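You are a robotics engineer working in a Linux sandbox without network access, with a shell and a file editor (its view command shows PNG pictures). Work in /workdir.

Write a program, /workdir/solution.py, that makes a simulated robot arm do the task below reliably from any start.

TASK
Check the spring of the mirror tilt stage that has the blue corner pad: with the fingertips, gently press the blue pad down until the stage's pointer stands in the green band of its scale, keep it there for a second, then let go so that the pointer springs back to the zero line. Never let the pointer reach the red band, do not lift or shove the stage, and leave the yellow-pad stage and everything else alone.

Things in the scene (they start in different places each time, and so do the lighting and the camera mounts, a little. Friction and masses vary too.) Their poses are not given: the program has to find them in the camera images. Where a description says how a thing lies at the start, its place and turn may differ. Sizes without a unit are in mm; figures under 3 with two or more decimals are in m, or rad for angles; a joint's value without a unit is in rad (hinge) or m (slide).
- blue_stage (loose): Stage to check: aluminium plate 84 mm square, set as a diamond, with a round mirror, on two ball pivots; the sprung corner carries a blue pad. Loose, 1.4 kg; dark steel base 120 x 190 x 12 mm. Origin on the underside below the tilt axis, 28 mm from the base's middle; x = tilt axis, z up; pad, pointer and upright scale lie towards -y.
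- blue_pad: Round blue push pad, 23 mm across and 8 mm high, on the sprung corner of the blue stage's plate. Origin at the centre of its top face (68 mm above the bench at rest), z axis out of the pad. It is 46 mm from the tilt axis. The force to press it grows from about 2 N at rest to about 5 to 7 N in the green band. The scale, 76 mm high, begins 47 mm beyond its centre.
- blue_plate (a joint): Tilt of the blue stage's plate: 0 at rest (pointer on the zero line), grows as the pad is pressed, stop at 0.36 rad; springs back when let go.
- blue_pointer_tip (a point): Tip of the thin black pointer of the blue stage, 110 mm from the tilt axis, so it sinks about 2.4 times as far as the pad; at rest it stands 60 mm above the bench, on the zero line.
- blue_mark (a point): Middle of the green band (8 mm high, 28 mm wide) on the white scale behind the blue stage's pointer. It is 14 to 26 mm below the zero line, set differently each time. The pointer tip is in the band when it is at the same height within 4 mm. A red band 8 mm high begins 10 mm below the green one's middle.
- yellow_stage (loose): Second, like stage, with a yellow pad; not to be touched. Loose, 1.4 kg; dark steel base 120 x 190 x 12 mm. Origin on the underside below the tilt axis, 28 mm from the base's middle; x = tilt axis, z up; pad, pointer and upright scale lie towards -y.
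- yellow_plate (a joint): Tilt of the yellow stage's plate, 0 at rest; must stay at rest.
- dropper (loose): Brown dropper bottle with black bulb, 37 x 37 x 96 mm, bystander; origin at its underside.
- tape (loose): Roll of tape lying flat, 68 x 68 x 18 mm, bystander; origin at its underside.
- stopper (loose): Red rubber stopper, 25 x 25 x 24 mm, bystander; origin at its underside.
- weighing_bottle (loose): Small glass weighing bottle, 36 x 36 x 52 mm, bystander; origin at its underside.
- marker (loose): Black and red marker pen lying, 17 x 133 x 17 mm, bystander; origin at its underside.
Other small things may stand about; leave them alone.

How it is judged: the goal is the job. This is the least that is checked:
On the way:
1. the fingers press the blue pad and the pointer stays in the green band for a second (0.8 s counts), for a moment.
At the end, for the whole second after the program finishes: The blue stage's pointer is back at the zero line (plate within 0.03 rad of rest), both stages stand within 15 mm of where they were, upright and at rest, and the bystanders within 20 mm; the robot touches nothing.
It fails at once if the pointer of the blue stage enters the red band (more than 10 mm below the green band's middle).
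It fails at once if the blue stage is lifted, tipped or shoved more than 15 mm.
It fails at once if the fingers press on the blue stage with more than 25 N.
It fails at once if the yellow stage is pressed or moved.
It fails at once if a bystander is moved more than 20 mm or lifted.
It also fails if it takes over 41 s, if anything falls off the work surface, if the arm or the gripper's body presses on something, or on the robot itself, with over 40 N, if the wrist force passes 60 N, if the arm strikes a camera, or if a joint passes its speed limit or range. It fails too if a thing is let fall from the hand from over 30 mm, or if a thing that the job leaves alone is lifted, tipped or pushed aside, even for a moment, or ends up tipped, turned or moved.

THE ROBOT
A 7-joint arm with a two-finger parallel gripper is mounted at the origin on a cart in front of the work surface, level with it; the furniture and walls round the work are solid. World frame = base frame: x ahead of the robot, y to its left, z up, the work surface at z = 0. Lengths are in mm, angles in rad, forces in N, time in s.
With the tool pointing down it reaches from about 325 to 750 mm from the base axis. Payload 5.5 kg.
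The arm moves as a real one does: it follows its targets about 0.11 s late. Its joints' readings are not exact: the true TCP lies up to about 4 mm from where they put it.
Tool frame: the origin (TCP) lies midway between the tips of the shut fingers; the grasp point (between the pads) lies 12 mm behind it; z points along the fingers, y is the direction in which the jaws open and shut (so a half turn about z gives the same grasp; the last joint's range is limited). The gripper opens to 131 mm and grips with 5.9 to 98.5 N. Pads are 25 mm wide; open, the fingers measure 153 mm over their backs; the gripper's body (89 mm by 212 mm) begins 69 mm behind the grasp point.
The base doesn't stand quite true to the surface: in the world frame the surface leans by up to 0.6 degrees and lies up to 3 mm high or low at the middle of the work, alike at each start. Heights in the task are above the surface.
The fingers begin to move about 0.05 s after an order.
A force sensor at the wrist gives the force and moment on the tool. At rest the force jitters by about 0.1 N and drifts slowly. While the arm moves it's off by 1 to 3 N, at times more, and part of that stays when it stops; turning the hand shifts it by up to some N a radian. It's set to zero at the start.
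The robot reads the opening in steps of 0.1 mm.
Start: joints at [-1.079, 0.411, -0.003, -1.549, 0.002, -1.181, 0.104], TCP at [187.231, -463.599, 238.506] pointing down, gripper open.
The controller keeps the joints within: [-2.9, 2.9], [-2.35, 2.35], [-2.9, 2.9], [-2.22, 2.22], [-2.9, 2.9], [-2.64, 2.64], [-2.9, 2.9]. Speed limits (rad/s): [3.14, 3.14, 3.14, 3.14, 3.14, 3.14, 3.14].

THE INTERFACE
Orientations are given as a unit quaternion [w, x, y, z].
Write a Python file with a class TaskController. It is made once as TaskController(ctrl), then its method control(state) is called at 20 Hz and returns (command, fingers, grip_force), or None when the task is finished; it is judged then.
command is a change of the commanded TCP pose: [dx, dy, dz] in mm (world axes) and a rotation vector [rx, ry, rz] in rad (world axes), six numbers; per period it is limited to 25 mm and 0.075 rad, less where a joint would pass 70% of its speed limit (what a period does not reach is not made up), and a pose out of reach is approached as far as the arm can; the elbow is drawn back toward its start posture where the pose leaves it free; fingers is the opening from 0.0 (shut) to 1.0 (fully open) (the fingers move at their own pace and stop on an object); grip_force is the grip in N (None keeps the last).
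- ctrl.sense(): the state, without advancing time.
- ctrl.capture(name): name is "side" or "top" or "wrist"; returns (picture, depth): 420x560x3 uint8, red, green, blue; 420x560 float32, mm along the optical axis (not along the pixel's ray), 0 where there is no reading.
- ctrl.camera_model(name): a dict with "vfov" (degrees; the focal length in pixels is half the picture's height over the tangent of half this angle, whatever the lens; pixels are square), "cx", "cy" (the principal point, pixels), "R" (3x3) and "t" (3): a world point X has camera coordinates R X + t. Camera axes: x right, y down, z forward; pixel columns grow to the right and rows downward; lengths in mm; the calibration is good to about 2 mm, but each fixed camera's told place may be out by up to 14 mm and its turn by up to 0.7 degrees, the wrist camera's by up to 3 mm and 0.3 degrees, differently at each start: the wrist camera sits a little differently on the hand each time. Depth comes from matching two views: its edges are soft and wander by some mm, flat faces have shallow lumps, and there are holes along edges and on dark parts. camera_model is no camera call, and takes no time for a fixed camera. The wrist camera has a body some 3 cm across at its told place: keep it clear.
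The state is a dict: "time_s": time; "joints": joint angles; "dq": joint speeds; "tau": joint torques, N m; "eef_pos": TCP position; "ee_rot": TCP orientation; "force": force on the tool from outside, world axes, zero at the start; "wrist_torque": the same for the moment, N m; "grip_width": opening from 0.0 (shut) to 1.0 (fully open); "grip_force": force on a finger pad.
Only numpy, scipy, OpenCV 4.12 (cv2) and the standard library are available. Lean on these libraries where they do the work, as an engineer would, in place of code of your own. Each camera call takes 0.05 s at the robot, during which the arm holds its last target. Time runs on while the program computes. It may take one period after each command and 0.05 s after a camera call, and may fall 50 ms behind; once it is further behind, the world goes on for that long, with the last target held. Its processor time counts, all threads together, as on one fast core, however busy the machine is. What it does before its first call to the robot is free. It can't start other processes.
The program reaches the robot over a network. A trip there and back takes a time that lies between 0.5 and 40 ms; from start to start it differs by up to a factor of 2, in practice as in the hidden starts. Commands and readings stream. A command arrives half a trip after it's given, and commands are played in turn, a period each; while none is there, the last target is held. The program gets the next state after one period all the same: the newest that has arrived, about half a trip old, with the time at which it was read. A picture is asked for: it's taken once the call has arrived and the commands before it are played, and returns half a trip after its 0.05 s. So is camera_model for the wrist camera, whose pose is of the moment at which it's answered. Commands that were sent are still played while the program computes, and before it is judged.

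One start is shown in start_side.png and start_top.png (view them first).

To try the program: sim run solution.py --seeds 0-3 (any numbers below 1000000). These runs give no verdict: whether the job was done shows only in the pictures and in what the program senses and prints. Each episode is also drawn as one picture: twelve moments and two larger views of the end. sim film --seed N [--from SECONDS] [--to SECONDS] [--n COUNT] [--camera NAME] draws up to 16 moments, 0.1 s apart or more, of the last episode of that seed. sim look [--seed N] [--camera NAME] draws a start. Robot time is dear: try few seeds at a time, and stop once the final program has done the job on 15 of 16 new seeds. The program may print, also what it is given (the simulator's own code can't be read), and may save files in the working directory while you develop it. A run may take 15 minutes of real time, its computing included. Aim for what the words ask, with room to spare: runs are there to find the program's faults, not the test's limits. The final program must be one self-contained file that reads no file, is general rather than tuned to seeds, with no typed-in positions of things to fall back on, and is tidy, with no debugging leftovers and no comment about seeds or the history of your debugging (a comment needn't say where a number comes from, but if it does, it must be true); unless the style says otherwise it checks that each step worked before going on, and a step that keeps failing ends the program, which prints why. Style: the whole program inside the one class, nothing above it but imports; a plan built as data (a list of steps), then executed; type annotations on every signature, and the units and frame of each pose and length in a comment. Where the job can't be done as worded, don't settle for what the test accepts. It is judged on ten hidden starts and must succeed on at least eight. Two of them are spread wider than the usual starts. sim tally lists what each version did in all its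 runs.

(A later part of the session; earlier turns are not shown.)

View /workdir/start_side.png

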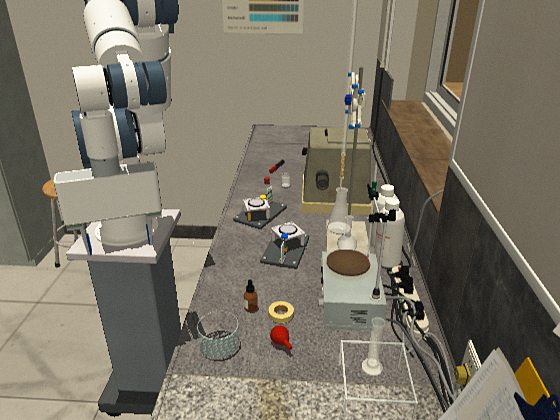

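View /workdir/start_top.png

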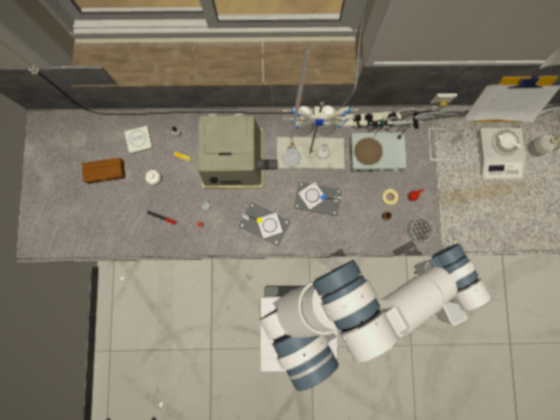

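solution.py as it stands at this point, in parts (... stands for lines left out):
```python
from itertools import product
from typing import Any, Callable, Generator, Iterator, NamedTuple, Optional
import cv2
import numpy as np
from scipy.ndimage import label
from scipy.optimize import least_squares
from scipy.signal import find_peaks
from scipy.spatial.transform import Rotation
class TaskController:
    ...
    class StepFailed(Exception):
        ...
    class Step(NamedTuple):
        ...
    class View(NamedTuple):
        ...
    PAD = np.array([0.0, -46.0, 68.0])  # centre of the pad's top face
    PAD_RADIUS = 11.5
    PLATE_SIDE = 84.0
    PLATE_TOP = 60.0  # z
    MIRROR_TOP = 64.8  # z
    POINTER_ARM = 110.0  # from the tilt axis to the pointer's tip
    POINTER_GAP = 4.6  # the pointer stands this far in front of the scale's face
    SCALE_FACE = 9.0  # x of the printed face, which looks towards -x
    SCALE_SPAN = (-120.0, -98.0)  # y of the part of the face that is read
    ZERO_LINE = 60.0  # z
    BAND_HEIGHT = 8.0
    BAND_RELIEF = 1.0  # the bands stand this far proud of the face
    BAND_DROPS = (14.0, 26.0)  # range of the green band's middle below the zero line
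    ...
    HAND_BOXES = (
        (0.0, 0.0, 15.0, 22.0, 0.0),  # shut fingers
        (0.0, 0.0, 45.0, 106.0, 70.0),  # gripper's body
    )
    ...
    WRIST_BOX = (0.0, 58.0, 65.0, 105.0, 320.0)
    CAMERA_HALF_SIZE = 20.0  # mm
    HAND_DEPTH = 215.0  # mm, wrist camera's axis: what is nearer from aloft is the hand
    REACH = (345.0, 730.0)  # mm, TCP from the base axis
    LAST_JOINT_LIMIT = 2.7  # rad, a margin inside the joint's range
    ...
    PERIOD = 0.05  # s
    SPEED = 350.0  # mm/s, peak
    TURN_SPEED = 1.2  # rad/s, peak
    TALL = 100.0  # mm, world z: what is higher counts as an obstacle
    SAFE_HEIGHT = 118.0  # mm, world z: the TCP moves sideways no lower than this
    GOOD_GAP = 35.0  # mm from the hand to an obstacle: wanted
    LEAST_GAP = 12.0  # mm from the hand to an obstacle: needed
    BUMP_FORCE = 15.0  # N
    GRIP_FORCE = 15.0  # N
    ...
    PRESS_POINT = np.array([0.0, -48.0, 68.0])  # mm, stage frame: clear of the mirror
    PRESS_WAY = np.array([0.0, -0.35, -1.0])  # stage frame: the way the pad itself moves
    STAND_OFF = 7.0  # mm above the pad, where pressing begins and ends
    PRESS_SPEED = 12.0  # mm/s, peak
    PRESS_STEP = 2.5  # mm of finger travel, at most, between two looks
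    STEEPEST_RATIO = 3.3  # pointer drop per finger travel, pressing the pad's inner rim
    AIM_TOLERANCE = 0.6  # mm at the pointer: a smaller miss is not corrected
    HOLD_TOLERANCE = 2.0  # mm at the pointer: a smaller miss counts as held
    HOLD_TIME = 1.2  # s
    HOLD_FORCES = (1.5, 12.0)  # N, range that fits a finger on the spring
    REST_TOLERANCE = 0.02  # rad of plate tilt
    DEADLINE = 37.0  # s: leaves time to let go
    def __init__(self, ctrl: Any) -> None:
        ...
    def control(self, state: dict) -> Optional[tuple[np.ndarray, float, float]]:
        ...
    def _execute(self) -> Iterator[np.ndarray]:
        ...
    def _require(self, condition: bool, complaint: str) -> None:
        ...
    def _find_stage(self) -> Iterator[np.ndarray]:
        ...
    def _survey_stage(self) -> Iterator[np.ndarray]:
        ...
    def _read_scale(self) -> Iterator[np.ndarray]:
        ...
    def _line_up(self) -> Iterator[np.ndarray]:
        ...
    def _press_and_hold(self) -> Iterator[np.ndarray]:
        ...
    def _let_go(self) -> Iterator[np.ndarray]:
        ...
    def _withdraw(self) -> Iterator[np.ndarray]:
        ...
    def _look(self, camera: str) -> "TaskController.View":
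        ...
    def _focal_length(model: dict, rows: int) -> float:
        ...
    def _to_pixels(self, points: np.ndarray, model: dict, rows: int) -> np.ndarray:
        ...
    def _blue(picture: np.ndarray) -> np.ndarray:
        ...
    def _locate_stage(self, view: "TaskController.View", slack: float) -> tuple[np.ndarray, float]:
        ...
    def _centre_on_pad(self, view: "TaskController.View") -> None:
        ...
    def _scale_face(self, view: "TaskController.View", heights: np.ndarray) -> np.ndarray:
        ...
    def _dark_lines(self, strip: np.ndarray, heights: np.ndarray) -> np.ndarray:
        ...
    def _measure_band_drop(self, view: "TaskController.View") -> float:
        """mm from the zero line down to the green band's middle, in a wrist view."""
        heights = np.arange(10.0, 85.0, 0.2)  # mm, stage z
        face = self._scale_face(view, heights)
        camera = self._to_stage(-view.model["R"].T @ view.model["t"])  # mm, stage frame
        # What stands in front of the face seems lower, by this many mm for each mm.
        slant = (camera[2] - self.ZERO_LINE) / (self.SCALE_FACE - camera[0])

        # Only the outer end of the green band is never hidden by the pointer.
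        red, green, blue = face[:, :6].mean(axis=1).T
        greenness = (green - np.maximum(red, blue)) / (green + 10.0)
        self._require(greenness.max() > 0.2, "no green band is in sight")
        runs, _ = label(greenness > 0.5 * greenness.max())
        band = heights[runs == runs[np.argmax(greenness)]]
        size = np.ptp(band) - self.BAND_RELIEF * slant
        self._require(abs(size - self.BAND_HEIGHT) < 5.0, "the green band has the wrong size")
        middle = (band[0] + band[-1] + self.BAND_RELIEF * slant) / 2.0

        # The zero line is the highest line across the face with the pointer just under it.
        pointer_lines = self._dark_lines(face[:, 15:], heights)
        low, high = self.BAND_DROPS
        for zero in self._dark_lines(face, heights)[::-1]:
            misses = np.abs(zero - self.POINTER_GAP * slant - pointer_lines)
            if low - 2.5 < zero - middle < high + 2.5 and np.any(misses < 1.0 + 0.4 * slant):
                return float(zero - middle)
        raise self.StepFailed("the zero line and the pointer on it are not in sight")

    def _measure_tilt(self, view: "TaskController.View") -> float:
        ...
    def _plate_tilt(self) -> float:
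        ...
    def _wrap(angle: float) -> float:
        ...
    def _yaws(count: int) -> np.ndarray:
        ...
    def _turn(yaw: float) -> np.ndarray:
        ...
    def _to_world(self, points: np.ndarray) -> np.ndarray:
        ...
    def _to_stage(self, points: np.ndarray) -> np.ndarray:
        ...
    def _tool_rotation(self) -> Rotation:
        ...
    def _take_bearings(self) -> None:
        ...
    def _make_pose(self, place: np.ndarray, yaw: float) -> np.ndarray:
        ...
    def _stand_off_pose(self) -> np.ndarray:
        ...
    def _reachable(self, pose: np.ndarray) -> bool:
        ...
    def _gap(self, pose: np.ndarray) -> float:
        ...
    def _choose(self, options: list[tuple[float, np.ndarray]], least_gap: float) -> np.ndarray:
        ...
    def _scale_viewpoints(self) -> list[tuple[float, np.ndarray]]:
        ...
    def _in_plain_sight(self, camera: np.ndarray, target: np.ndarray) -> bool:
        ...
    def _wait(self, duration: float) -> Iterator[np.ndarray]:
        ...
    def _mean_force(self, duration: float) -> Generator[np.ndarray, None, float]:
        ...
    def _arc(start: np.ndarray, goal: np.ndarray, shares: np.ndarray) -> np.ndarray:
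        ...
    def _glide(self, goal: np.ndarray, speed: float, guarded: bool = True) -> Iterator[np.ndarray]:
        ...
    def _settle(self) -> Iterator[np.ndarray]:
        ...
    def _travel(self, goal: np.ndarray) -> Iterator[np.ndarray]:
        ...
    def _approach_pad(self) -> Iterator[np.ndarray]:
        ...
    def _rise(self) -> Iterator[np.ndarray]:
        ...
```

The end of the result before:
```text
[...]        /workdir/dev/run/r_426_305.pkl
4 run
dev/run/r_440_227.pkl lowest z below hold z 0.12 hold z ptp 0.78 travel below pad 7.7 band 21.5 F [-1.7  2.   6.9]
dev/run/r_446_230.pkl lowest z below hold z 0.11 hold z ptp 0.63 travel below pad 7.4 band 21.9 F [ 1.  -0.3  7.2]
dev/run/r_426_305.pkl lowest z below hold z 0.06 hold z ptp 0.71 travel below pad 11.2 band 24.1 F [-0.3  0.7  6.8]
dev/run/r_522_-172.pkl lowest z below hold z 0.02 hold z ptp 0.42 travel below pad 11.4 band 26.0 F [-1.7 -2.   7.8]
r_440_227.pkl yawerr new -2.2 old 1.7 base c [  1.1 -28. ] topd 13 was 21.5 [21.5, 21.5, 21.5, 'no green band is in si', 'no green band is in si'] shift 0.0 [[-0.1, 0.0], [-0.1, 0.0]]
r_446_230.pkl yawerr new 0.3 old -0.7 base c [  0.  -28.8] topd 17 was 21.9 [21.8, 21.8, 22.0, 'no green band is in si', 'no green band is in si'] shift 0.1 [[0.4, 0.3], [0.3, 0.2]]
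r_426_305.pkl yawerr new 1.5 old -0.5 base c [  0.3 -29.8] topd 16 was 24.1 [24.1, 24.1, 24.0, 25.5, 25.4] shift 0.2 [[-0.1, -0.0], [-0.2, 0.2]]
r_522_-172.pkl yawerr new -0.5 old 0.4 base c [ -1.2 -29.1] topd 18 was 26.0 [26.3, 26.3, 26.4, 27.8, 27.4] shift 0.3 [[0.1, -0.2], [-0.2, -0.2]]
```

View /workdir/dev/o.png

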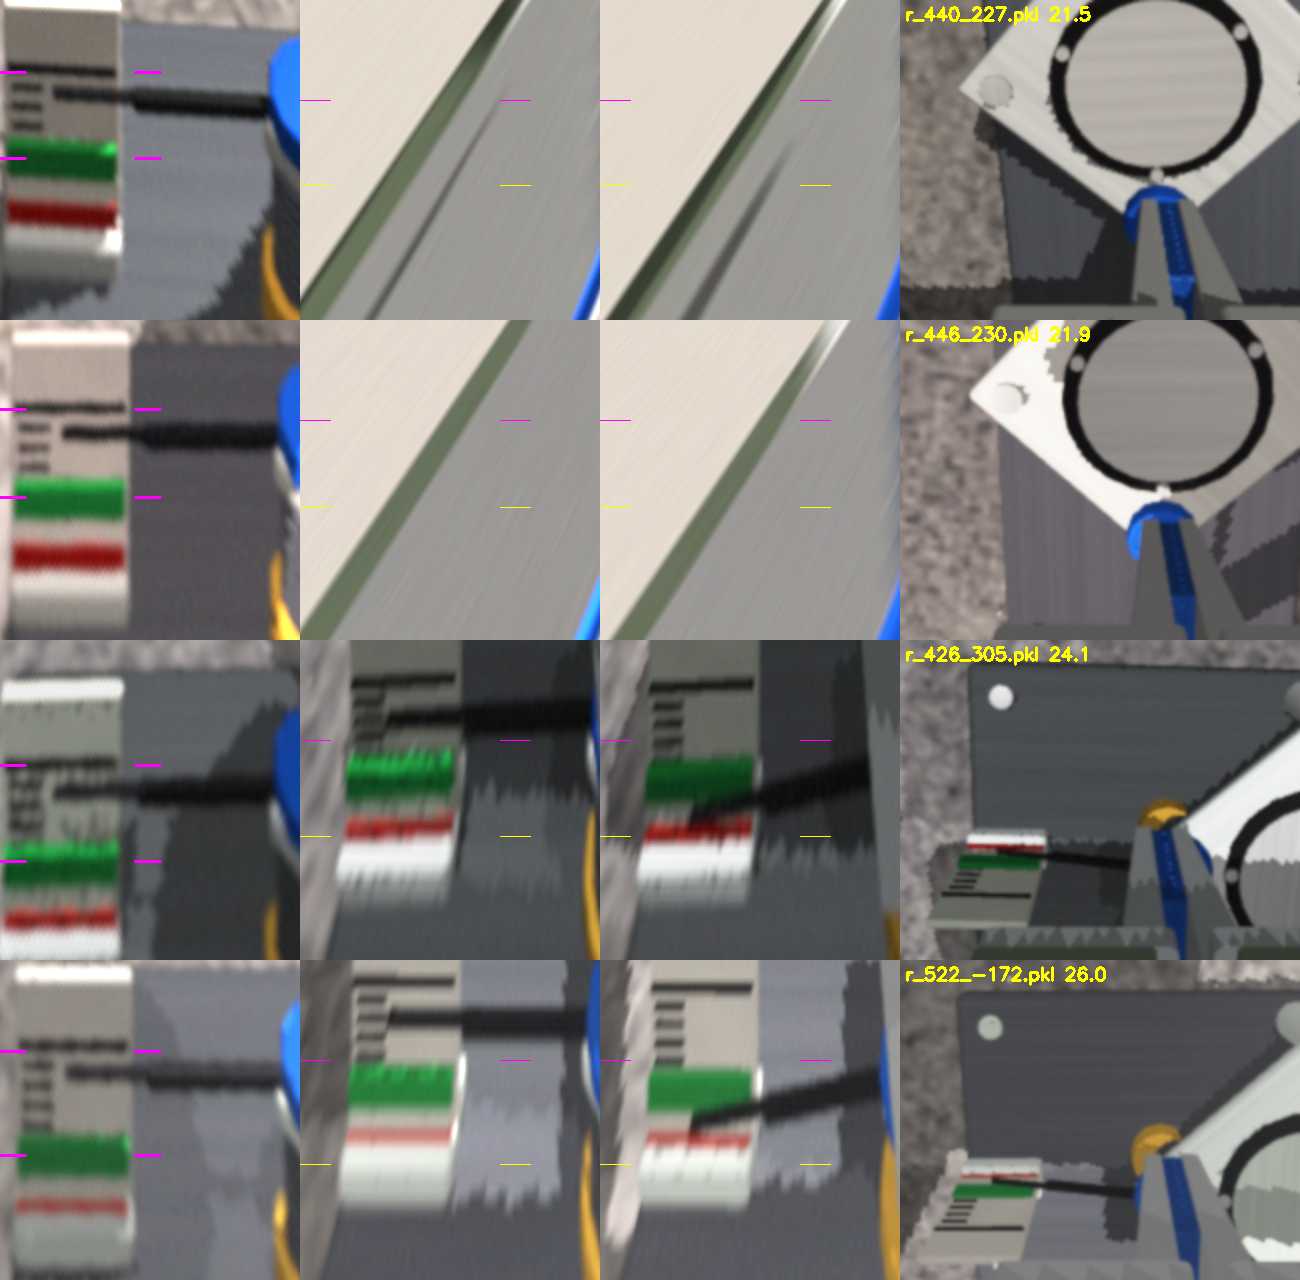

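```bash
cd /workdir; sed -n 1,265p solution.py
```

```text
from itertools import product
from typing import Any, Callable, Generator, Iterator, NamedTuple, Optional

import cv2
import numpy as np
from scipy.ndimage import label
from scipy.optimize import least_squares
from scipy.signal import find_peaks
from scipy.spatial.transform import Rotation


class TaskController:
    """Checks the spring of the blue mirror stage.

    The top camera finds the stage and the tall things round it. The wrist camera
    reads how far the green band lies below the zero line, and then measures the
    plate's tilt, and so the pointer's drop, while the shut fingers press the pad.

    Lengths are in mm, angles in rad, forces in N and times in s.
    World frame: the robot's base frame, z up.
    Stage frame: origin on the stage's underside below the plate's middle, x along
    the tilt axis, z up, pad and scale towards -y.
    Hand frame: origin at the TCP, x along the tool's x (the camera's side), z up.
    The hand always points down, so a pose is [x, y, z, yaw]: the TCP in the world
    frame and the turn of the hand frame about the world's z.
    """

    class StepFailed(Exception):
        """A step did not achieve what it was meant to."""

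    class Step(NamedTuple):
        name: str
        action: Callable[[], Iterator[np.ndarray]]
        tries: int

    class View(NamedTuple):
        picture: np.ndarray  # red, green, blue
        points: np.ndarray  # per pixel: mm, world frame; NaN without a reading
        depth: np.ndarray  # per pixel: mm along the optical axis
        model: dict

    # The stage: mm, stage frame.
    PAD = np.array([0.0, -46.0, 68.0])  # centre of the pad's top face
    PAD_RADIUS = 11.5
    PLATE_SIDE = 84.0
    PLATE_TOP = 60.0  # z
    MIRROR_TOP = 64.8  # z
    POINTER_ARM = 110.0  # from the tilt axis to the pointer's tip
    POINTER_GAP = 4.6  # the pointer stands this far in front of the scale's face
    SCALE_FACE = 9.0  # x of the printed face, which looks towards -x
    SCALE_SPAN = (-120.0, -98.0)  # y of the part of the face that is read
    ZERO_LINE = 60.0  # z
    BAND_HEIGHT = 8.0
    BAND_RELIEF = 1.0  # the bands stand this far proud of the face
    BAND_DROPS = (14.0, 26.0)  # range of the green band's middle below the zero line

    # The hand as boxes: middle x, y, half size x, y, underside z; mm, hand frame.
    HAND_BOXES = (
        (0.0, 0.0, 15.0, 22.0, 0.0),  # shut fingers
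        (0.0, 0.0, 45.0, 106.0, 70.0),  # gripper's body
    )
    # The same for the wrist, which sticks out to the left; its x points away from the base.
    WRIST_BOX = (0.0, 58.0, 65.0, 105.0, 320.0)
    CAMERA_HALF_SIZE = 20.0  # mm
    HAND_DEPTH = 215.0  # mm, wrist camera's axis: what is nearer from aloft is the hand
    REACH = (345.0, 730.0)  # mm, TCP from the base axis
    LAST_JOINT_LIMIT = 2.7  # rad, a margin inside the joint's range

    # Moving.
    PERIOD = 0.05  # s
    SPEED = 350.0  # mm/s, peak
    TURN_SPEED = 1.2  # rad/s, peak
    TALL = 100.0  # mm, world z: what is higher counts as an obstacle
    SAFE_HEIGHT = 118.0  # mm, world z: the TCP moves sideways no lower than this
    GOOD_GAP = 35.0  # mm from the hand to an obstacle: wanted
    LEAST_GAP = 12.0  # mm from the hand to an obstacle: needed
    BUMP_FORCE = 15.0  # N
    GRIP_FORCE = 15.0  # N

    # Pressing.
    PRESS_POINT = np.array([0.0, -48.0, 68.0])  # mm, stage frame: clear of the mirror
    PRESS_WAY = np.array([0.0, -0.35, -1.0])  # stage frame: the way the pad itself moves
    STAND_OFF = 7.0  # mm above the pad, where pressing begins and ends
    PRESS_SPEED = 12.0  # mm/s, peak
    PRESS_STEP = 2.5  # mm of finger travel, at most, between two looks
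    STEEPEST_RATIO = 3.3  # pointer drop per finger travel, pressing the pad's inner rim
    AIM_TOLERANCE = 0.6  # mm at the pointer: a smaller miss is not corrected
    HOLD_TOLERANCE = 2.0  # mm at the pointer: a smaller miss counts as held
    HOLD_TIME = 1.2  # s
    HOLD_FORCES = (1.5, 12.0)  # N, range that fits a finger on the spring
    REST_TOLERANCE = 0.02  # rad of plate tilt
    DEADLINE = 37.0  # s: leaves time to let go

    def __init__(self, ctrl: Any) -> None:
        self.ctrl = ctrl
        self.plan = [
            self.Step("find the blue stage", self._find_stage, 3),
            self.Step("measure the stage's pose", self._survey_stage, 2),
            self.Step("read the scale", self._read_scale, 3),
            self.Step("line up over the pad", self._line_up, 2),
            self.Step("press and hold in the green band", self._press_and_hold, 2),
            self.Step("let go", self._let_go, 2),
            self.Step("withdraw", self._withdraw, 1),
        ]
        self.script = self._execute()
        self.state: dict = {}
        self.pose = np.zeros(4)  # commanded pose: mm and rad, world frame
        self.joint_bias = 0.0  # rad: last joint = TCP's bearing - yaw + this
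        self.eye = np.zeros(3)  # wrist camera's place: mm, hand frame
        self.eye_model: dict = {}  # wrist camera's model, kept for its lens
        self.eye_axes = np.eye(3)  # turns hand frame vectors into camera axes
        self.hand_mask = np.zeros((0, 0), bool)  # wrist pixels that show the hand
        self.obstacles = np.zeros((0, 3))  # points on tall things: mm, world frame
        self.origin = np.zeros(3)  # stage frame's origin: mm, world frame
        self.yaw = 0.0  # stage frame's turn about the world's z: rad
        self.viewpoints: list = []  # poses from which the scale has been looked at
        self.band_drop = 0.0  # mm from the zero line down to the green band's middle
        self.rest_tilt = 0.0  # rad: what the camera reads for the plate at rest

    def control(self, state: dict) -> Optional[tuple[np.ndarray, float, float]]:
        self.state = state
        command = next(self.script, None)
        return None if command is None else (command, 0.0, self.GRIP_FORCE)

    def _execute(self) -> Iterator[np.ndarray]:
        """Runs the plan; a failed step is tried again from a safe height."""
        self._take_bearings()
        for step in self.plan:
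            for attempt in range(1, step.tries + 1):
                try:
                    yield from step.action()
                    break
                except self.StepFailed as failure:
                    print(f"'{step.name}' failed (try {attempt}): {failure}")
                    yield from self._rise()
                    if attempt == step.tries or self.state["time_s"] > self.DEADLINE:
                        print(f"Giving up: could not {step.name}.")
                        return
        print("Done.")

    def _require(self, condition: bool, complaint: str) -> None:
        if not condition:
            raise self.StepFailed(complaint)

    # ------------------------------------------------------------------ steps

    def _find_stage(self) -> Iterator[np.ndarray]:
        """Takes the stage's rough pose and the tall things from the top camera."""
        yield from self._wait(0.1)
        view = self._look("top")
        points = view.points
        near = np.hypot(points[..., 0], points[..., 1]) < self.REACH[1] + 250.0
        bench = near & (np.abs(points[..., 2]) < 40.0)
        self._require(bench.any(), "the top camera does not see the bench")
        points[..., 2] -= np.median(points[bench][:, 2])
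        self.origin, self.yaw = self._locate_stage(view, slack=28.0)
        self.origin[2] = 0.0

        # Tall things, without specks of noise and without the robot's own arm.
        tall = (near & (points[..., 2] > self.TALL)).astype(np.uint8)
        count, labels, stats, _ = cv2.connectedComponentsWithStats(tall)
        solid = [i for i in range(1, count) if stats[i, cv2.CC_STAT_AREA] >= 4]
        tall_points = points[np.isin(labels, solid)]
        arm = self.pose[:2]  # the arm lies along this line: mm, world frame
        along = np.clip(tall_points[:, :2] @ arm / (arm @ arm), 0.0, 1.0)
        off_arm = np.linalg.norm(tall_points[:, :2] - np.outer(along, arm), axis=1)
        cell = 6.0  # mm
        cells = np.round(tall_points[off_arm > 260.0] / cell)
        self.obstacles = np.unique(cells, axis=0) * cell

    def _survey_stage(self) -> Iterator[np.ndarray]:
        """Measures the stage's pose from above, and shifts the obstacles to match."""
        options = []
        for height, yaw in product((230.0, 270.0, 310.0), self._yaws(24)):
            aim = self.origin + [0.0, 0.0, height]  # mm, world frame
            pose = self._make_pose(aim - self._turn(yaw) @ [60.0, 0.0, 0.0], yaw)
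            facing_scale = self._make_pose(aim, self.yaw + np.pi)
            options.append((abs(pose[3] - facing_scale[3]) + height / 50.0, pose))
        yield from self._travel(self._choose(options, self.GOOD_GAP))

        view = self._look("wrist")
        hand = ((view.depth > 0) & (view.depth < self.HAND_DEPTH)).astype(np.uint8)
        hand[: hand.shape[0] // 2] = 0
        self.hand_mask = cv2.dilate(hand, np.ones((25, 25), np.uint8)) > 0
        origin, yaw = self._locate_stage(view, slack=10.0)
        shift = (origin - self.origin) * [1.0, 1.0, 0.0]  # mm, world frame
        self._require(np.linalg.norm(shift) < 70.0, "the two cameras disagree")
        self.obstacles = self.obstacles + shift
        self.origin, self.yaw = origin, yaw
        self._centre_on_pad(view)

    def _read_scale(self) -> Iterator[np.ndarray]:
        """Reads the green band's drop from three heights at a slanting view."""
        pose = self._choose(self._scale_viewpoints(), self.LEAST_GAP)
        self.viewpoints.append(pose)
        readings = []
        for lift in (14.0, 7.0, 0.0):  # mm
            yield from self._travel(pose + [0.0, 0.0, lift, 0.0])
            readings.append(self._measure_band_drop(self._look("wrist")))
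        self._require(np.ptp(readings) < 2.0, f"readings differ: {np.round(readings, 1)}")
        self.band_drop = float(np.clip(np.mean(readings), *self.BAND_DROPS))
        print(f"The green band is {self.band_drop:.1f} mm below the zero line.")

    def _line_up(self) -> Iterator[np.ndarray]:
        """Brings the fingers just above the pad, with the plate in the camera's view."""
        deepest = self._to_world(self.PRESS_POINT + 10.0 * self.PRESS_WAY)  # mm, world frame
        options = []
        for swing in np.radians(np.arange(-110.0, 111.0, 5.0)):  # camera, from stage +y
            pose = self._make_pose(deepest, self.yaw + np.pi / 2 + swing)
            askew = abs(np.sin(2.0 * swing))
            options.append((0.3 * abs(pose[3] - self.pose[3]) + 0.5 * askew, pose))
        pose = self._choose(options, self.LEAST_GAP)
        pose[2] = self.SAFE_HEIGHT
        yield from self._travel(pose)
        self._centre_on_pad(self._look("wrist"))
        yield from self._approach_pad()
        tilts = [self._measure_tilt(self._look("wrist")) for _ in range(3)]
        self.rest_tilt = float(np.mean(tilts))
        self._require(abs(self.rest_tilt) < 0.06, "the plate is not level")

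    def _press_and_hold(self) -> Iterator[np.ndarray]:
        """Presses in steps too small to overshoot, until the pointer has been held."""
        yield from self._approach_pad()
        tare = yield from self._mean_force(0.2)
        lowest = self.pose[2] - self.STAND_OFF - self.band_drop / 2.2 - 6.0  # mm, world z
        direction = np.append(self._turn(self.yaw) @ self.PRESS_WAY, 0.0)  # world frame
        held_since = None
        while True:
            push = (yield from self._mean_force(0.1)) - tare
            now = self.state["time_s"]
            drop = self.POINTER_ARM * np.sin(self._plate_tilt())
            miss = self.band_drop - drop
            self._require(push < self.HOLD_FORCES[1], f"the pad resists with {push:.1f} N")
            self._require(now < self.DEADLINE, "out of time")
            if abs(miss) > self.HOLD_TOLERANCE:
                held_since = None
            elif held_since is None:
                held_since = now
            elif now - held_since >= self.HOLD_TIME:
                self._require(push > self.HOLD_FORCES[0], "the fingers feel no spring")
                print(f"Held the pointer {drop:.1f} mm down with {push:.1f} N.")
                return
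            if abs(miss) > self.AIM_TOLERANCE:
                step = min(miss / self.STEEPEST_RATIO, self.PRESS_STEP)  # mm down
                goal = self.pose + step * direction
                self._require(goal[2] > lowest, "the pointer does not follow the fingers")
                yield from self._glide(goal, self.PRESS_SPEED)
                yield from self._wait(0.15)

    def _let_go(self) -> Iterator[np.ndarray]:
        """Eases off the pad and checks that the pointer is back on the zero line."""
        yield from self._glide(self._stand_off_pose(), 2.0 * self.PRESS_SPEED)
        yield from self._wait(0.4)
        tilt = self._plate_tilt()
        self._require(abs(tilt) < self.REST_TOLERANCE, f"the plate stays at {tilt:.3f} rad")
        print(f"The plate sprang back to {tilt:.3f} rad.")

    def _withdraw(self) -> Iterator[np.ndarray]:
        yield from self._rise()
        height = self.state["eef_pos"][2]  # mm, world z
        self._require(height > self.TALL, "the fingers are not clear of the stage")

    # ----------------------------------------------------------------- seeing

    def _look(self, camera: str) -> "TaskController.View":
```

```bash
cd /workdir; python3 - <<'E'
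s=open('solution.py').read()
def rep(a,b):
    global s
    assert s.count(a)==1,a
    s=s.replace(a,b)
rep('''        hand = ((view.depth > 0) & (view.depth < self.HAND_DEPTH)).astype(np.uint8)
        hand[: hand.shape[0] // 2] = 0
        self.hand_mask = cv2.dilate(hand, np.ones((25, 25), np.uint8)) > 0
''','''        seen = (view.points - self.pose[:3]) @ self._turn(self.pose[3])  # mm, hand frame
        hand = np.all(np.abs(seen[..., :2]) < [60.0, 120.0], axis=2) & (seen[..., 2] > -15.0)
        self.hand_mask = cv2.dilate(hand.astype(np.uint8), np.ones((25, 25), np.uint8)) > 0
''')
rep('''    HAND_DEPTH = 215.0  # mm, wrist camera's axis: what is nearer from aloft is the hand
''','')
open('solution.py','w').write(s)
E
cat solution.py dev/wrap.py > dev/dev.py; rm dev/run/*; md5sum solution.py; sim run dev/dev.py --seeds 100-107 | grep -v 'withdraw\|let go\|find the\|drawn\|press and\|measure the\|printed'; python3 dev/chk.py 8; python3 dev/off3.py | sed 's/no green band is in si/-/g'; python3 -c "
import cv2,numpy as np
i=cv2.imread('dev/o.png');h=len(i)//2;cv2.imwrite('dev/o.png',cv2.resize(np.hstack([i[:h],i[h:]]),None,fx=.77,fy=.77,interpolation=cv2.INTER_AREA))"
```

View /workdir/dev/o.png

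```text
8456b701e626d3905d2984e63a6b044d  solution.py
seed 100: ran (22.69 s, 0.62 s of it while the program computed)
  peaks (forces smoothed over 0.04 s; joint_speed as a share of its limit): {'wrist_N': 5.67, 'joint_speed': 0.2}
    The green band is 16.3 mm below the zero line.
      [9.7] read the sca pose [379.44 444.   118.     2.97] gap 35 q7 -1.90 stage [479.2 341.8   0.5] -1.062
      [12.6] line up over pose [437.95 316.89  75.49   2.08] gap 35 q7 -1.37 stage [477.7 339.1   0.5] -1.062
    Held the pointer 16.3 mm down with 4.4 N.
    The plate sprang back to 0.003 rad.
    Done.
      reads [16.3, 16.3, 16.3] drops [0.3, 0.1, 0.2, 0.3, 5.4, 11.9, 14.8, 16.1, 15.8, 16.2, 16.2, 16.2, 16.3, 0.3]
       /workdir/dev/run/r_477_339.pkl
seed 101: ran (20.59 s, 0.68 s of it while the program computed)
  peaks (forces smoothed over 0.04 s; joint_speed as a share of its limit): {'wrist_N': 8.63, 'joint_speed': 0.34}
    The green band is 17.0 mm below the zero line.
      [6.8] read the sca pose [ 5.9541e+02 -1.6596e+02  1.1800e+02  3.5000e-01] gap 31 q7 -0.43 stage [ 4.578e+02 -1.232e+02 -1.000e-01] -3.699
      [9.7] line up over pose [482.84 -84.51  74.77  -0.56] gap 35 q7 0.43 stage [ 4.587e+02 -1.232e+02 -2.000e-01] -3.699
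    Held the pointer 16.9 mm down with 5.8 N.
    The plate sprang back to 0.001 rad.
    Done.
      reads [17.0, 16.9, 17.1] drops [0.0, 0.1, 0.4, 0.1, 3.4, 10.2, 14.9, 16.2, 16.9, 16.8, 17.1, 16.9, 17.0, 16.9, 0.1]
       /workdir/dev/run/r_458_-123.pkl
seed 102: ran (22.41 s, 0.57 s of it while the program computed)
  peaks (forces smoothed over 0.04 s; joint_speed as a share of its limit): {'wrist_N': 5.91, 'joint_speed': 0.27}
    The green band is 17.3 mm below the zero line.
      [9.3] read the sca pose [395.01   8.4  118.     2.27] gap 35 q7 -2.16 stage [496.6 194.4  -4. ] 0.107
      [13.2] line up over pose [500.87 146.2   71.39   3.07] gap 35 q7 -2.65 stage [496.  191.5  -3.6] 0.107
    Held the pointer 17.3 mm down with 5.5 N.
    The plate sprang back to -0.000 rad.
    Done.
      reads [17.2, 17.3, 17.4] drops [-0.1, 0.1, 0.1, 6.7, 13.4, 16.8, 16.8, 16.7, 16.5, 17.3, 17.1, 17.3, -0.0]
       /workdir/dev/run/r_495_191.pkl
seed 103: ran (20.82 s, 0.93 s of it while the program computed)
  peaks (forces smoothed over 0.04 s; joint_speed as a share of its limit): {'wrist_N': 7.49, 'joint_speed': 0.31}
    The green band is 20.0 mm below the zero line.
      [6.8] read the sca pose [ 5.8492e+02 -1.3789e+02  1.1800e+02  5.2000e-01] gap 35 q7 -0.57 stage [ 445.5 -135.6   -0.8] -3.448
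      [9.7] line up over pose [ 4.5992e+02 -9.0630e+01  7.3840e+01 -3.1000e-01] gap 35 q7 0.15 stage [ 446.2 -134.1   -1.2] -3.448
    Held the pointer 19.8 mm down with 6.1 N.
    The plate sprang back to 0.002 rad.
    Done.
      reads [19.9, 20.0, 20.1] drops [-0.1, 0.1, 0.0, 0.1, 5.6, 12.2, 17.9, 19.2, 19.6, 19.6, 19.8, 19.7, 19.7, 19.8, 0.2]
       /workdir/dev/run/r_446_-134.pkl
seed 104: ran (23.44 s, 0.72 s of it while the program computed)
  peaks (forces smoothed over 0.04 s; joint_speed as a share of its limit): {'wrist_N': 7.73, 'joint_speed': 0.44}
    The green band is 25.0 mm below the zero line.
      [8.5] read the sca pose [545.64 234.97 158.     0.  ] gap 30 q7 0.58 stage [ 4.510e+02  2.563e+02 -2.000e-01] -3.854
      [12.0] line up over pose [482.21 292.05  75.02  -0.54] gap 35 q7 1.20 stage [452.4 257.6   0. ] -3.854
    Held the pointer 25.5 mm down with 6.4 N.
    The plate sprang back to 0.003 rad.
    Done.
      reads [24.9, 25.1, 25.1] drops [0.1, 0.0, 0.2, 0.2, 6.3, 12.4, 18.8, 23.0, 24.1, 24.4, 25.2, 25.3, 25.5, 0.3]
       /workdir/dev/run/r_452_257.pkl
seed 105: ran (23.69 s, 0.54 s of it while the program computed)
  peaks (forces smoothed over 0.04 s; joint_speed as a share of its limit): {'wrist_N': 7.05, 'joint_speed': 0.39}
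    The green band is 17.3 mm below the zero line.
      [9.6] read the sca pose [369.17  12.36 118.     2.44] gap 35 q7 -2.33 stage [4.319e+02 2.176e+02 3.000e-01] 0.313
      [13.4] line up over pose [450.19 172.88  75.43   1.88] gap 35 q7 -1.47 stage [4.362e+02 2.162e+02 4.000e-01] 0.313
    Held the pointer 17.9 mm down with 5.8 N.
    The plate sprang back to -0.001 rad.
    Done.
      reads [17.3, 17.4, 17.3] drops [-0.1, -0.1, 0.1, -0.0, 2.3, 9.2, 15.7, 16.2, 17.9, 17.8, 17.9, 17.9, -0.1]
       /workdir/dev/run/r_436_216.pkl
seed 106: ran (19.44 s, 0.63 s of it while the program computed)
  peaks (forces smoothed over 0.04 s; joint_speed as a share of its limit): {'wrist_N': 7.7, 'joint_speed': 0.28}
    The green band is 15.0 mm below the zero line.
      [6.4] read the sca pose [ 595.48 -217.22  118.      0.7 ] gap 33 q7 -0.85 stage [ 462.3 -228.6   -0.8] -3.337
      [9.4] line up over pose [ 4.7140e+02 -1.8365e+02  7.3720e+01 -2.0000e-01] gap 35 q7 -0.12 stage [ 462.5 -228.3   -1.3] -3.337
    Held the pointer 15.0 mm down with 5.2 N.
    The plate sprang back to 0.001 rad.
    Done.
      reads [15.0, 14.9, 15.0] drops [0.1, -0.1, -0.1, 0.1, 5.7, 12.2, 14.2, 14.4, 14.8, 14.7, 14.6, 14.8, 15.0, 0.1]
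       /workdir/dev/run/r_462_-228.pkl
seed 107: ran (23.92 s, 0.21 s of it while the program computed)
  peaks (forces smoothed over 0.04 s; joint_speed as a share of its limit): {'wrist_N': 7.47, 'joint_speed': 0.28}
    The green band is 24.1 mm below the zero line.
      [9.1] read the sca pose [380.35  19.12 118.     2.09] gap 35 q7 -1.96 stage [516.7 176.8  -2.2] -0.109
      [13.1] line up over pose [510.75 130.47  73.27   3.03] gap 35 q7 -2.64 stage [515.7 175.7  -1.7] -0.109
    Held the pointer 24.4 mm down with 6.6 N.
    The plate sprang back to 0.001 rad.
    Done.
      reads [24.2, 24.0, 24.0] drops [0.1, 0.1, 0.0, 1.4, 8.0, 14.5, 20.6, 23.2, 23.9, 24.2, 24.3, 24.1, 24.2, 24.2, 24.4, 0.1]
       /workdir/dev/run/r_515_175.pkl
8 run
dev/run/r_495_191.pkl lowest z below hold z 0.05 hold z ptp 0.24 travel below pad 4.0 band 17.3 F [-0.6  1.4  5.6]
dev/run/r_458_-123.pkl lowest z below hold z 0.06 hold z ptp 0.37 travel below pad 8.8 band 17.0 F [ 1.5 -0.3  6.2]
dev/run/r_446_-134.pkl lowest z below hold z 0.03 hold z ptp 0.21 travel below pad 8.9 band 20.0 F [-2.2 -0.2  6.2]
dev/run/r_477_339.pkl lowest z below hold z 0.06 hold z ptp 0.56 travel below pad 7.4 band 16.3 F [2.3 2.6 4.9]
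dev/run/r_452_257.pkl lowest z below hold z 0.10 hold z ptp 0.50 travel below pad 11.0 band 25.0 F [-3.2 -2.   6.6]
dev/run/r_462_-228.pkl lowest z below hold z 0.06 hold z ptp 0.49 travel below pad 7.4 band 15.0 F [-1.2  0.1  5.6]
dev/run/r_436_216.pkl lowest z below hold z 0.04 hold z ptp 0.80 travel below pad 8.4 band 17.3 F [-0.5 -0.5  6. ]
dev/run/r_515_175.pkl lowest z below hold z 0.05 hold z ptp 0.44 travel below pad 8.7 band 24.1 F [0.6 2.6 7. ]
r_495_191.pkl yawerr new 1.3 old 1.3 base c [  1.3 -26.8] topd 19 was 17.3 [17.2, 17.3, 17.4, 18.7, 17.8] shift 0.0 [[0.1, -0.1], [0.1, -0.1]]
r_458_-123.pkl yawerr new 0.2 old -0.1 base c [ -0.2 -30.2] topd 6 was 17.0 [17.0, 16.9, 17.1, 17.4, 17.7] shift 0.9 [[0.1, 0.1], [-0.7, -0.4]]
r_446_-134.pkl yawerr new 0.5 old 0.4 base c [  0.1 -31.1] topd 29 was 20.0 [19.9, 20.0, 20.1, 20.9, 21.0] shift 2.3 [[0.1, 0.0], [-2.1, -0.8]]
r_477_339.pkl yawerr new -0.3 old -0.0 base c [  1.1 -26.1] topd 27 was 16.3 [16.3, 16.3, 16.3, 16.9, 17.4] shift 0.1 [[0.1, 0.1], [0.1, 0.1]]
r_452_257.pkl yawerr new 0.0 old 0.4 base c [  0.8 -30.4] topd 16 was 25.0 [24.9, 25.1, 25.1, 25.4, 25.5] shift 0.0 [[0.0, -0.1], [0.0, -0.1]]
r_462_-228.pkl yawerr new 0.1 old -0.8 base c [ -1.6 -28.4] topd 13 was 15.0 [15.0, 14.9, 15.0, 'the zero line and the ', 15.1] shift 1.6 [[0.1, -0.1], [-1.5, -0.3]]
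r_436_216.pkl yawerr new 0.5 old -0.4 base c [  1.2 -27.7] topd 23 was 17.3 [17.3, 17.4, 17.3, '-', '-'] shift 2.1 [[0.1, 0.1], [-1.6, -1.2]]
r_515_175.pkl yawerr new 0.5 old -1.1 base c [  1.  -27.1] topd 21 was 24.1 [24.2, 24.0, 24.0, 25.3, 25.3] shift 0.8 [[0.1, -0.1], [-0.7, 0.2]]
```

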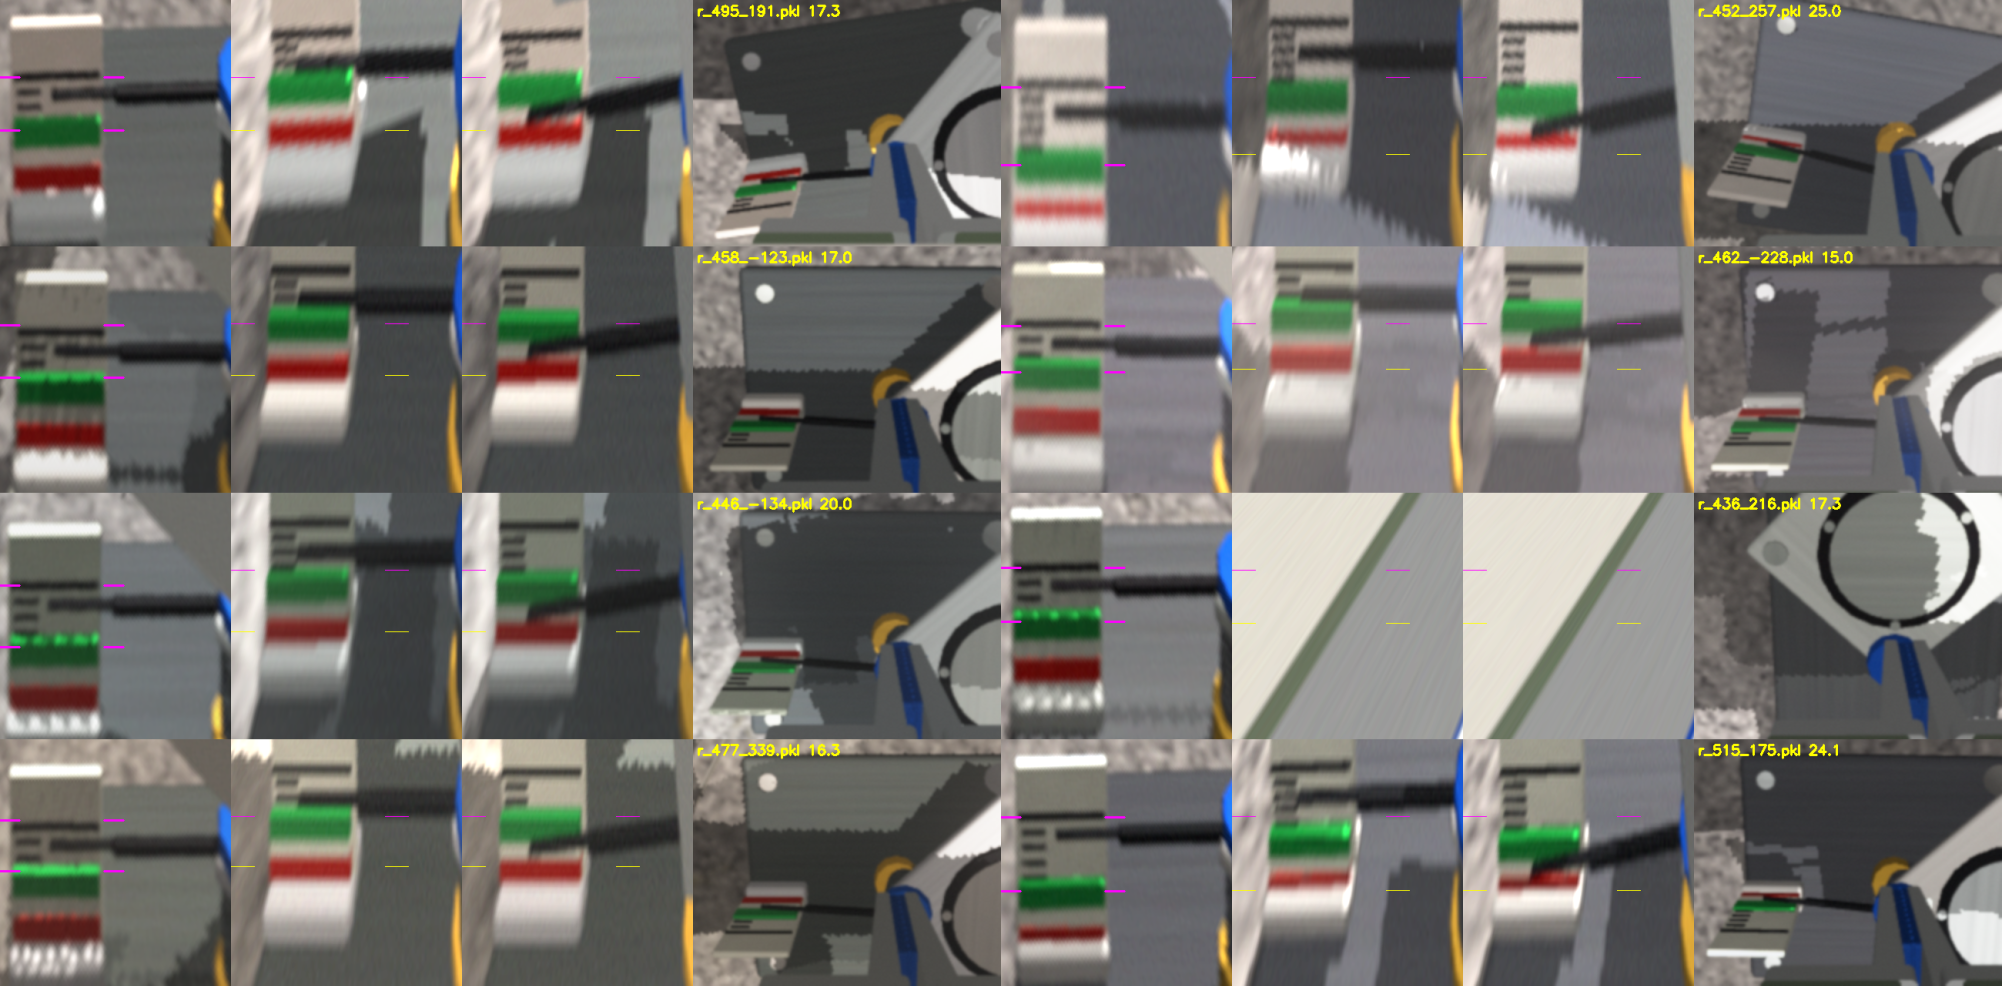

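```bash
cd /workdir; python3 - <<'E'
import pickle,numpy as np
np.set_printoptions(precision=1,suppress=True)
for fn in ('r_446_-134','r_436_216'):
    d=pickle.load(open('dev/run/%s.pkl'%fn,'rb'))
    L=[l for l in d['log'] if l[0][:3] in('pre','let')]
    e0=L[0][1]['eef_pos']-L[0][2][:3]
    for i,(t,s,p) in enumerate(L):
        if i>28 and (i%4==0 or (t[:3]=='let' and i%2==0)): print(t[:3],round(s['time_s'],2),'z %.1f'%p[2],s['eef_pos']-p[:3]-e0,s['force'])
    print()
E
```

```text
pre 11.87 z 68.7 [ 0.4 -0.2  0.8] [-0.2  0.2  0.1]
pre 12.07 z 67.1 [ 0.3 -0.4  1.5] [-0.2 -0.3  0.1]
pre 12.27 z 66.3 [ 0.2 -0.2  0.6] [-0.2  0.1  0.1]
pre 12.47 z 66.3 [0.2 0.  0.4] [0.  0.3 0.1]
pre 12.77 z 65.1 [ 0.2 -0.4  1.5] [-1.   0.4  1.6]
pre 12.97 z 63.8 [ 0.2 -0.3  1.2] [-1.3  1.2  3.5]
pre 13.17 z 63.8 [ 0.3 -0.1  0.6] [-1.3  1.4  3.8]
pre 13.47 z 63.1 [ 0.2 -0.3  1.2] [-1.4  0.8  3.7]
pre 13.68 z 61.4 [ 0.2 -0.4  1.3] [-1.7  1.   5. ]
pre 13.88 z 61.3 [ 0.3 -0.2  0.5] [-1.6  0.9  4.9]
pre 14.12 z 61.0 [ 0.2 -0.3  0.8] [-2.   1.   5.1]
pre 14.32 z 59.4 [ 0.2 -0.6  1.4] [-2.   1.7  5.9]
pre 14.53 z 59.0 [ 0.2 -0.5  0.6] [-1.8  1.4  6.4]
pre 14.82 z 58.8 [ 0.2 -0.5  0.7] [-1.9  1.3  6.2]
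pre 15.03 z 58.4 [ 0.2 -0.5  0.7] [-1.8  1.   6.2]
pre 15.38 z 58.2 [ 0.2 -0.5  0.7] [-2.2  0.8  6.2]
pre 15.57 z 58.1 [ 0.2 -0.5  0.8] [-2.3  0.5  6.5]
pre 15.89 z 58.1 [ 0.2 -0.5  0.7] [-2.3  0.   6.4]
pre 16.2 z 58.1 [ 0.2 -0.5  0.7] [-2.4  0.2  6.3]
pre 16.56 z 58.1 [ 0.2 -0.5  0.7] [-2.2 -0.2  6.2]
let 16.76 z 58.5 [ 0.2 -0.4  0.3] [-1.8  0.1  6.5]
let 16.86 z 59.5 [ 0.3 -0.1 -0.7] [-2.4  0.2  6.3]
let 16.96 z 61.0 [ 0.5  0.4 -2.2] [-2.3  0.8  6.6]
let 17.06 z 62.8 [ 0.6  1.  -3.9] [0.1 2.4 6.5]
let 17.16 z 64.9 [ 0.5  1.5 -5.4] [3.  2.7 6. ]
let 17.26 z 67.0 [-0.2  1.2 -5.8] [2.9 1.2 4.7]
let 17.36 z 69.1 [-0.8  1.3 -5.9] [3.5 0.3 3.3]
let 17.46 z 71.0 [-2.2  1.2 -4.9] [ 0.3 -0.5  0.9]
let 17.56 z 72.5 [-2.   1.4 -3.5] [-0.4  0.5 -0.2]
let 17.66 z 73.5 [-0.7  1.2 -1.9] [-0.2  0.4 -0.3]
let 17.76 z 73.8 [-0.1  0.9 -0.7] [0.1 0.1 0.1]
let 17.86 z 73.8 [0.2 0.7 0. ] [-0.4  0.4 -0.1]
let 17.96 z 73.8 [0.2 0.6 0.1] [-0.1  0.4 -0.2]
let 18.06 z 73.8 [0.3 0.5 0.2] [-0.   0.4 -0.2]
let 18.16 z 73.8 [0.3 0.4 0.3] [-0.1  0.5 -0.2]

pre 15.36 z 70.3 [0.9 0.6 1.9] [-0.2 -1.2  0.2]
pre 15.56 z 68.7 [0.4 0.6 1.8] [-0.2 -1.5  0.3]
pre 15.76 z 67.9 [0.2 0.1 0.7] [-0.6 -1.4  0.4]
pre 15.96 z 67.9 [0.2 0.1 0.4] [-0.6 -1.3  0.1]
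pre 16.27 z 66.7 [0.2 0.5 1.5] [-0.5 -1.3  0. ]
pre 16.48 z 65.4 [0.3 0.4 1.2] [-0.9 -0.9  2.6]
pre 16.68 z 65.4 [0.4 0.2 0.6] [-0.5 -0.9  2.9]
pre 16.98 z 64.6 [0.3 0.4 1.3] [-0.5 -1.   3.3]
pre 17.18 z 63.0 [0.3 0.4 1.3] [-0.3 -1.2  4.4]
pre 17.38 z 62.9 [0.4 0.2 0.6] [-0.3 -1.   4.5]
pre 17.62 z 62.5 [0.4 0.3 0.9] [ 0.1 -1.   4.6]
pre 17.82 z 60.9 [0.3 0.6 1.6] [-0.4 -1.   5.5]
pre 18.02 z 60.5 [0.3 0.3 0.6] [-0.2 -0.4  5.7]
pre 18.28 z 60.3 [0.3 0.3 0.7] [-0.4 -0.6  5.6]
pre 18.48 z 60.0 [0.3 0.4 0.9] [-0.8 -0.6  5.8]
pre 18.73 z 59.8 [0.3 0.5 1. ] [-0.5 -0.6  6. ]
pre 18.93 z 59.6 [0.3 0.4 0.6] [-0.6 -0.2  6.2]
pre 19.18 z 59.6 [0.3 0.4 0.6] [-0.7 -0.2  6.3]
pre 19.49 z 59.6 [0.3 0.4 0.6] [-0.5 -0.5  6. ]
let 19.64 z 60.0 [0.4 0.3 0.2] [-0.5 -0.6  6.2]
let 19.74 z 61.0 [ 0.5 -0.1 -0.8] [-0.7 -0.3  6.2]
let 19.84 z 62.5 [ 0.7 -0.6 -2.3] [-0.6 -0.1  6.2]
let 19.94 z 64.4 [ 0.7 -1.3 -4. ] [1.2 1.3 5.6]
let 20.04 z 66.5 [ 0.5 -2.2 -5.7] [3.1 2.4 4.8]
let 20.14 z 68.6 [-0.9 -3.7 -6.2] [3.  0.4 3.4]
let 20.24 z 70.7 [-1.8 -3.6 -5.1] [ 1.5 -2.5  2.8]
let 20.34 z 72.5 [-1.9 -2.2 -3.8] [-0.4 -1.8 -0.1]
let 20.44 z 74.1 [-1.  -0.9 -2.4] [-0.1 -1.6  0.5]
let 20.54 z 75.1 [-0.6 -0.1 -1.3] [-0.2 -1.2 -0.3]
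let 20.64 z 75.4 [-0.3  0.3 -0.3] [-0.2 -1.6 -0.2]
let 20.74 z 75.4 [-0.1  0.5  0.2] [-0.3 -1.5 -0.2]
let 20.84 z 75.4 [-0.1  0.5  0.3] [-0.5 -1.4 -0.1]
let 20.94 z 75.4 [-0.   0.5  0.3] [-0.2 -1.3 -0.1]
let 21.04 z 75.4 [0.  0.4 0.4] [-0.4 -1.5 -0.1]
```

```bash
cd /workdir; sed 's/self._stand_off_pose(), 2.0 \* self.PRESS_SPEED/self._stand_off_pose(), 7.0/' solution.py > dev/slow.py; cat dev/slow.py dev/wrap.py > dev/dev2.py; mkdir -p dev/keep; mv dev/run/* dev/keep; sim run dev/dev2.py --seeds 103,105 | grep 'seed\|Held\|sprang'; python3 dev/off3.py | sed 's/no green band is in si/-/g'
```

```text
seed 103: ran (22.2 s, 0.17 s of it while the program computed)
    Held the pointer 19.7 mm down with 6.3 N.
    The plate sprang back to 0.004 rad.
seed 105: ran (25.93 s, 0.23 s of it while the program computed)
    Held the pointer 17.8 mm down with 6.0 N.
    The plate sprang back to -0.002 rad.
seed 103 drawn, picture: /workdir/pics/film_28_103.png
seed 105 drawn, picture: /workdir/pics/film_28_105.png
r_447_-134.pkl yawerr new 0.5 old 0.4 base c [  0.1 -31.1] topd 29 was 20.0 [19.9, 20.0, 20.0, 20.8, 20.8] shift 2.1 [[0.0, 0.0], [-1.6, -1.2]]
r_436_216.pkl yawerr new -0.3 old -0.3 base c [  0.7 -28.3] topd 22 was 17.2 [17.2, 17.3, 17.3, '-', '-'] shift 1.9 [[0.1, 0.1], [-1.8, -0.0]]
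```

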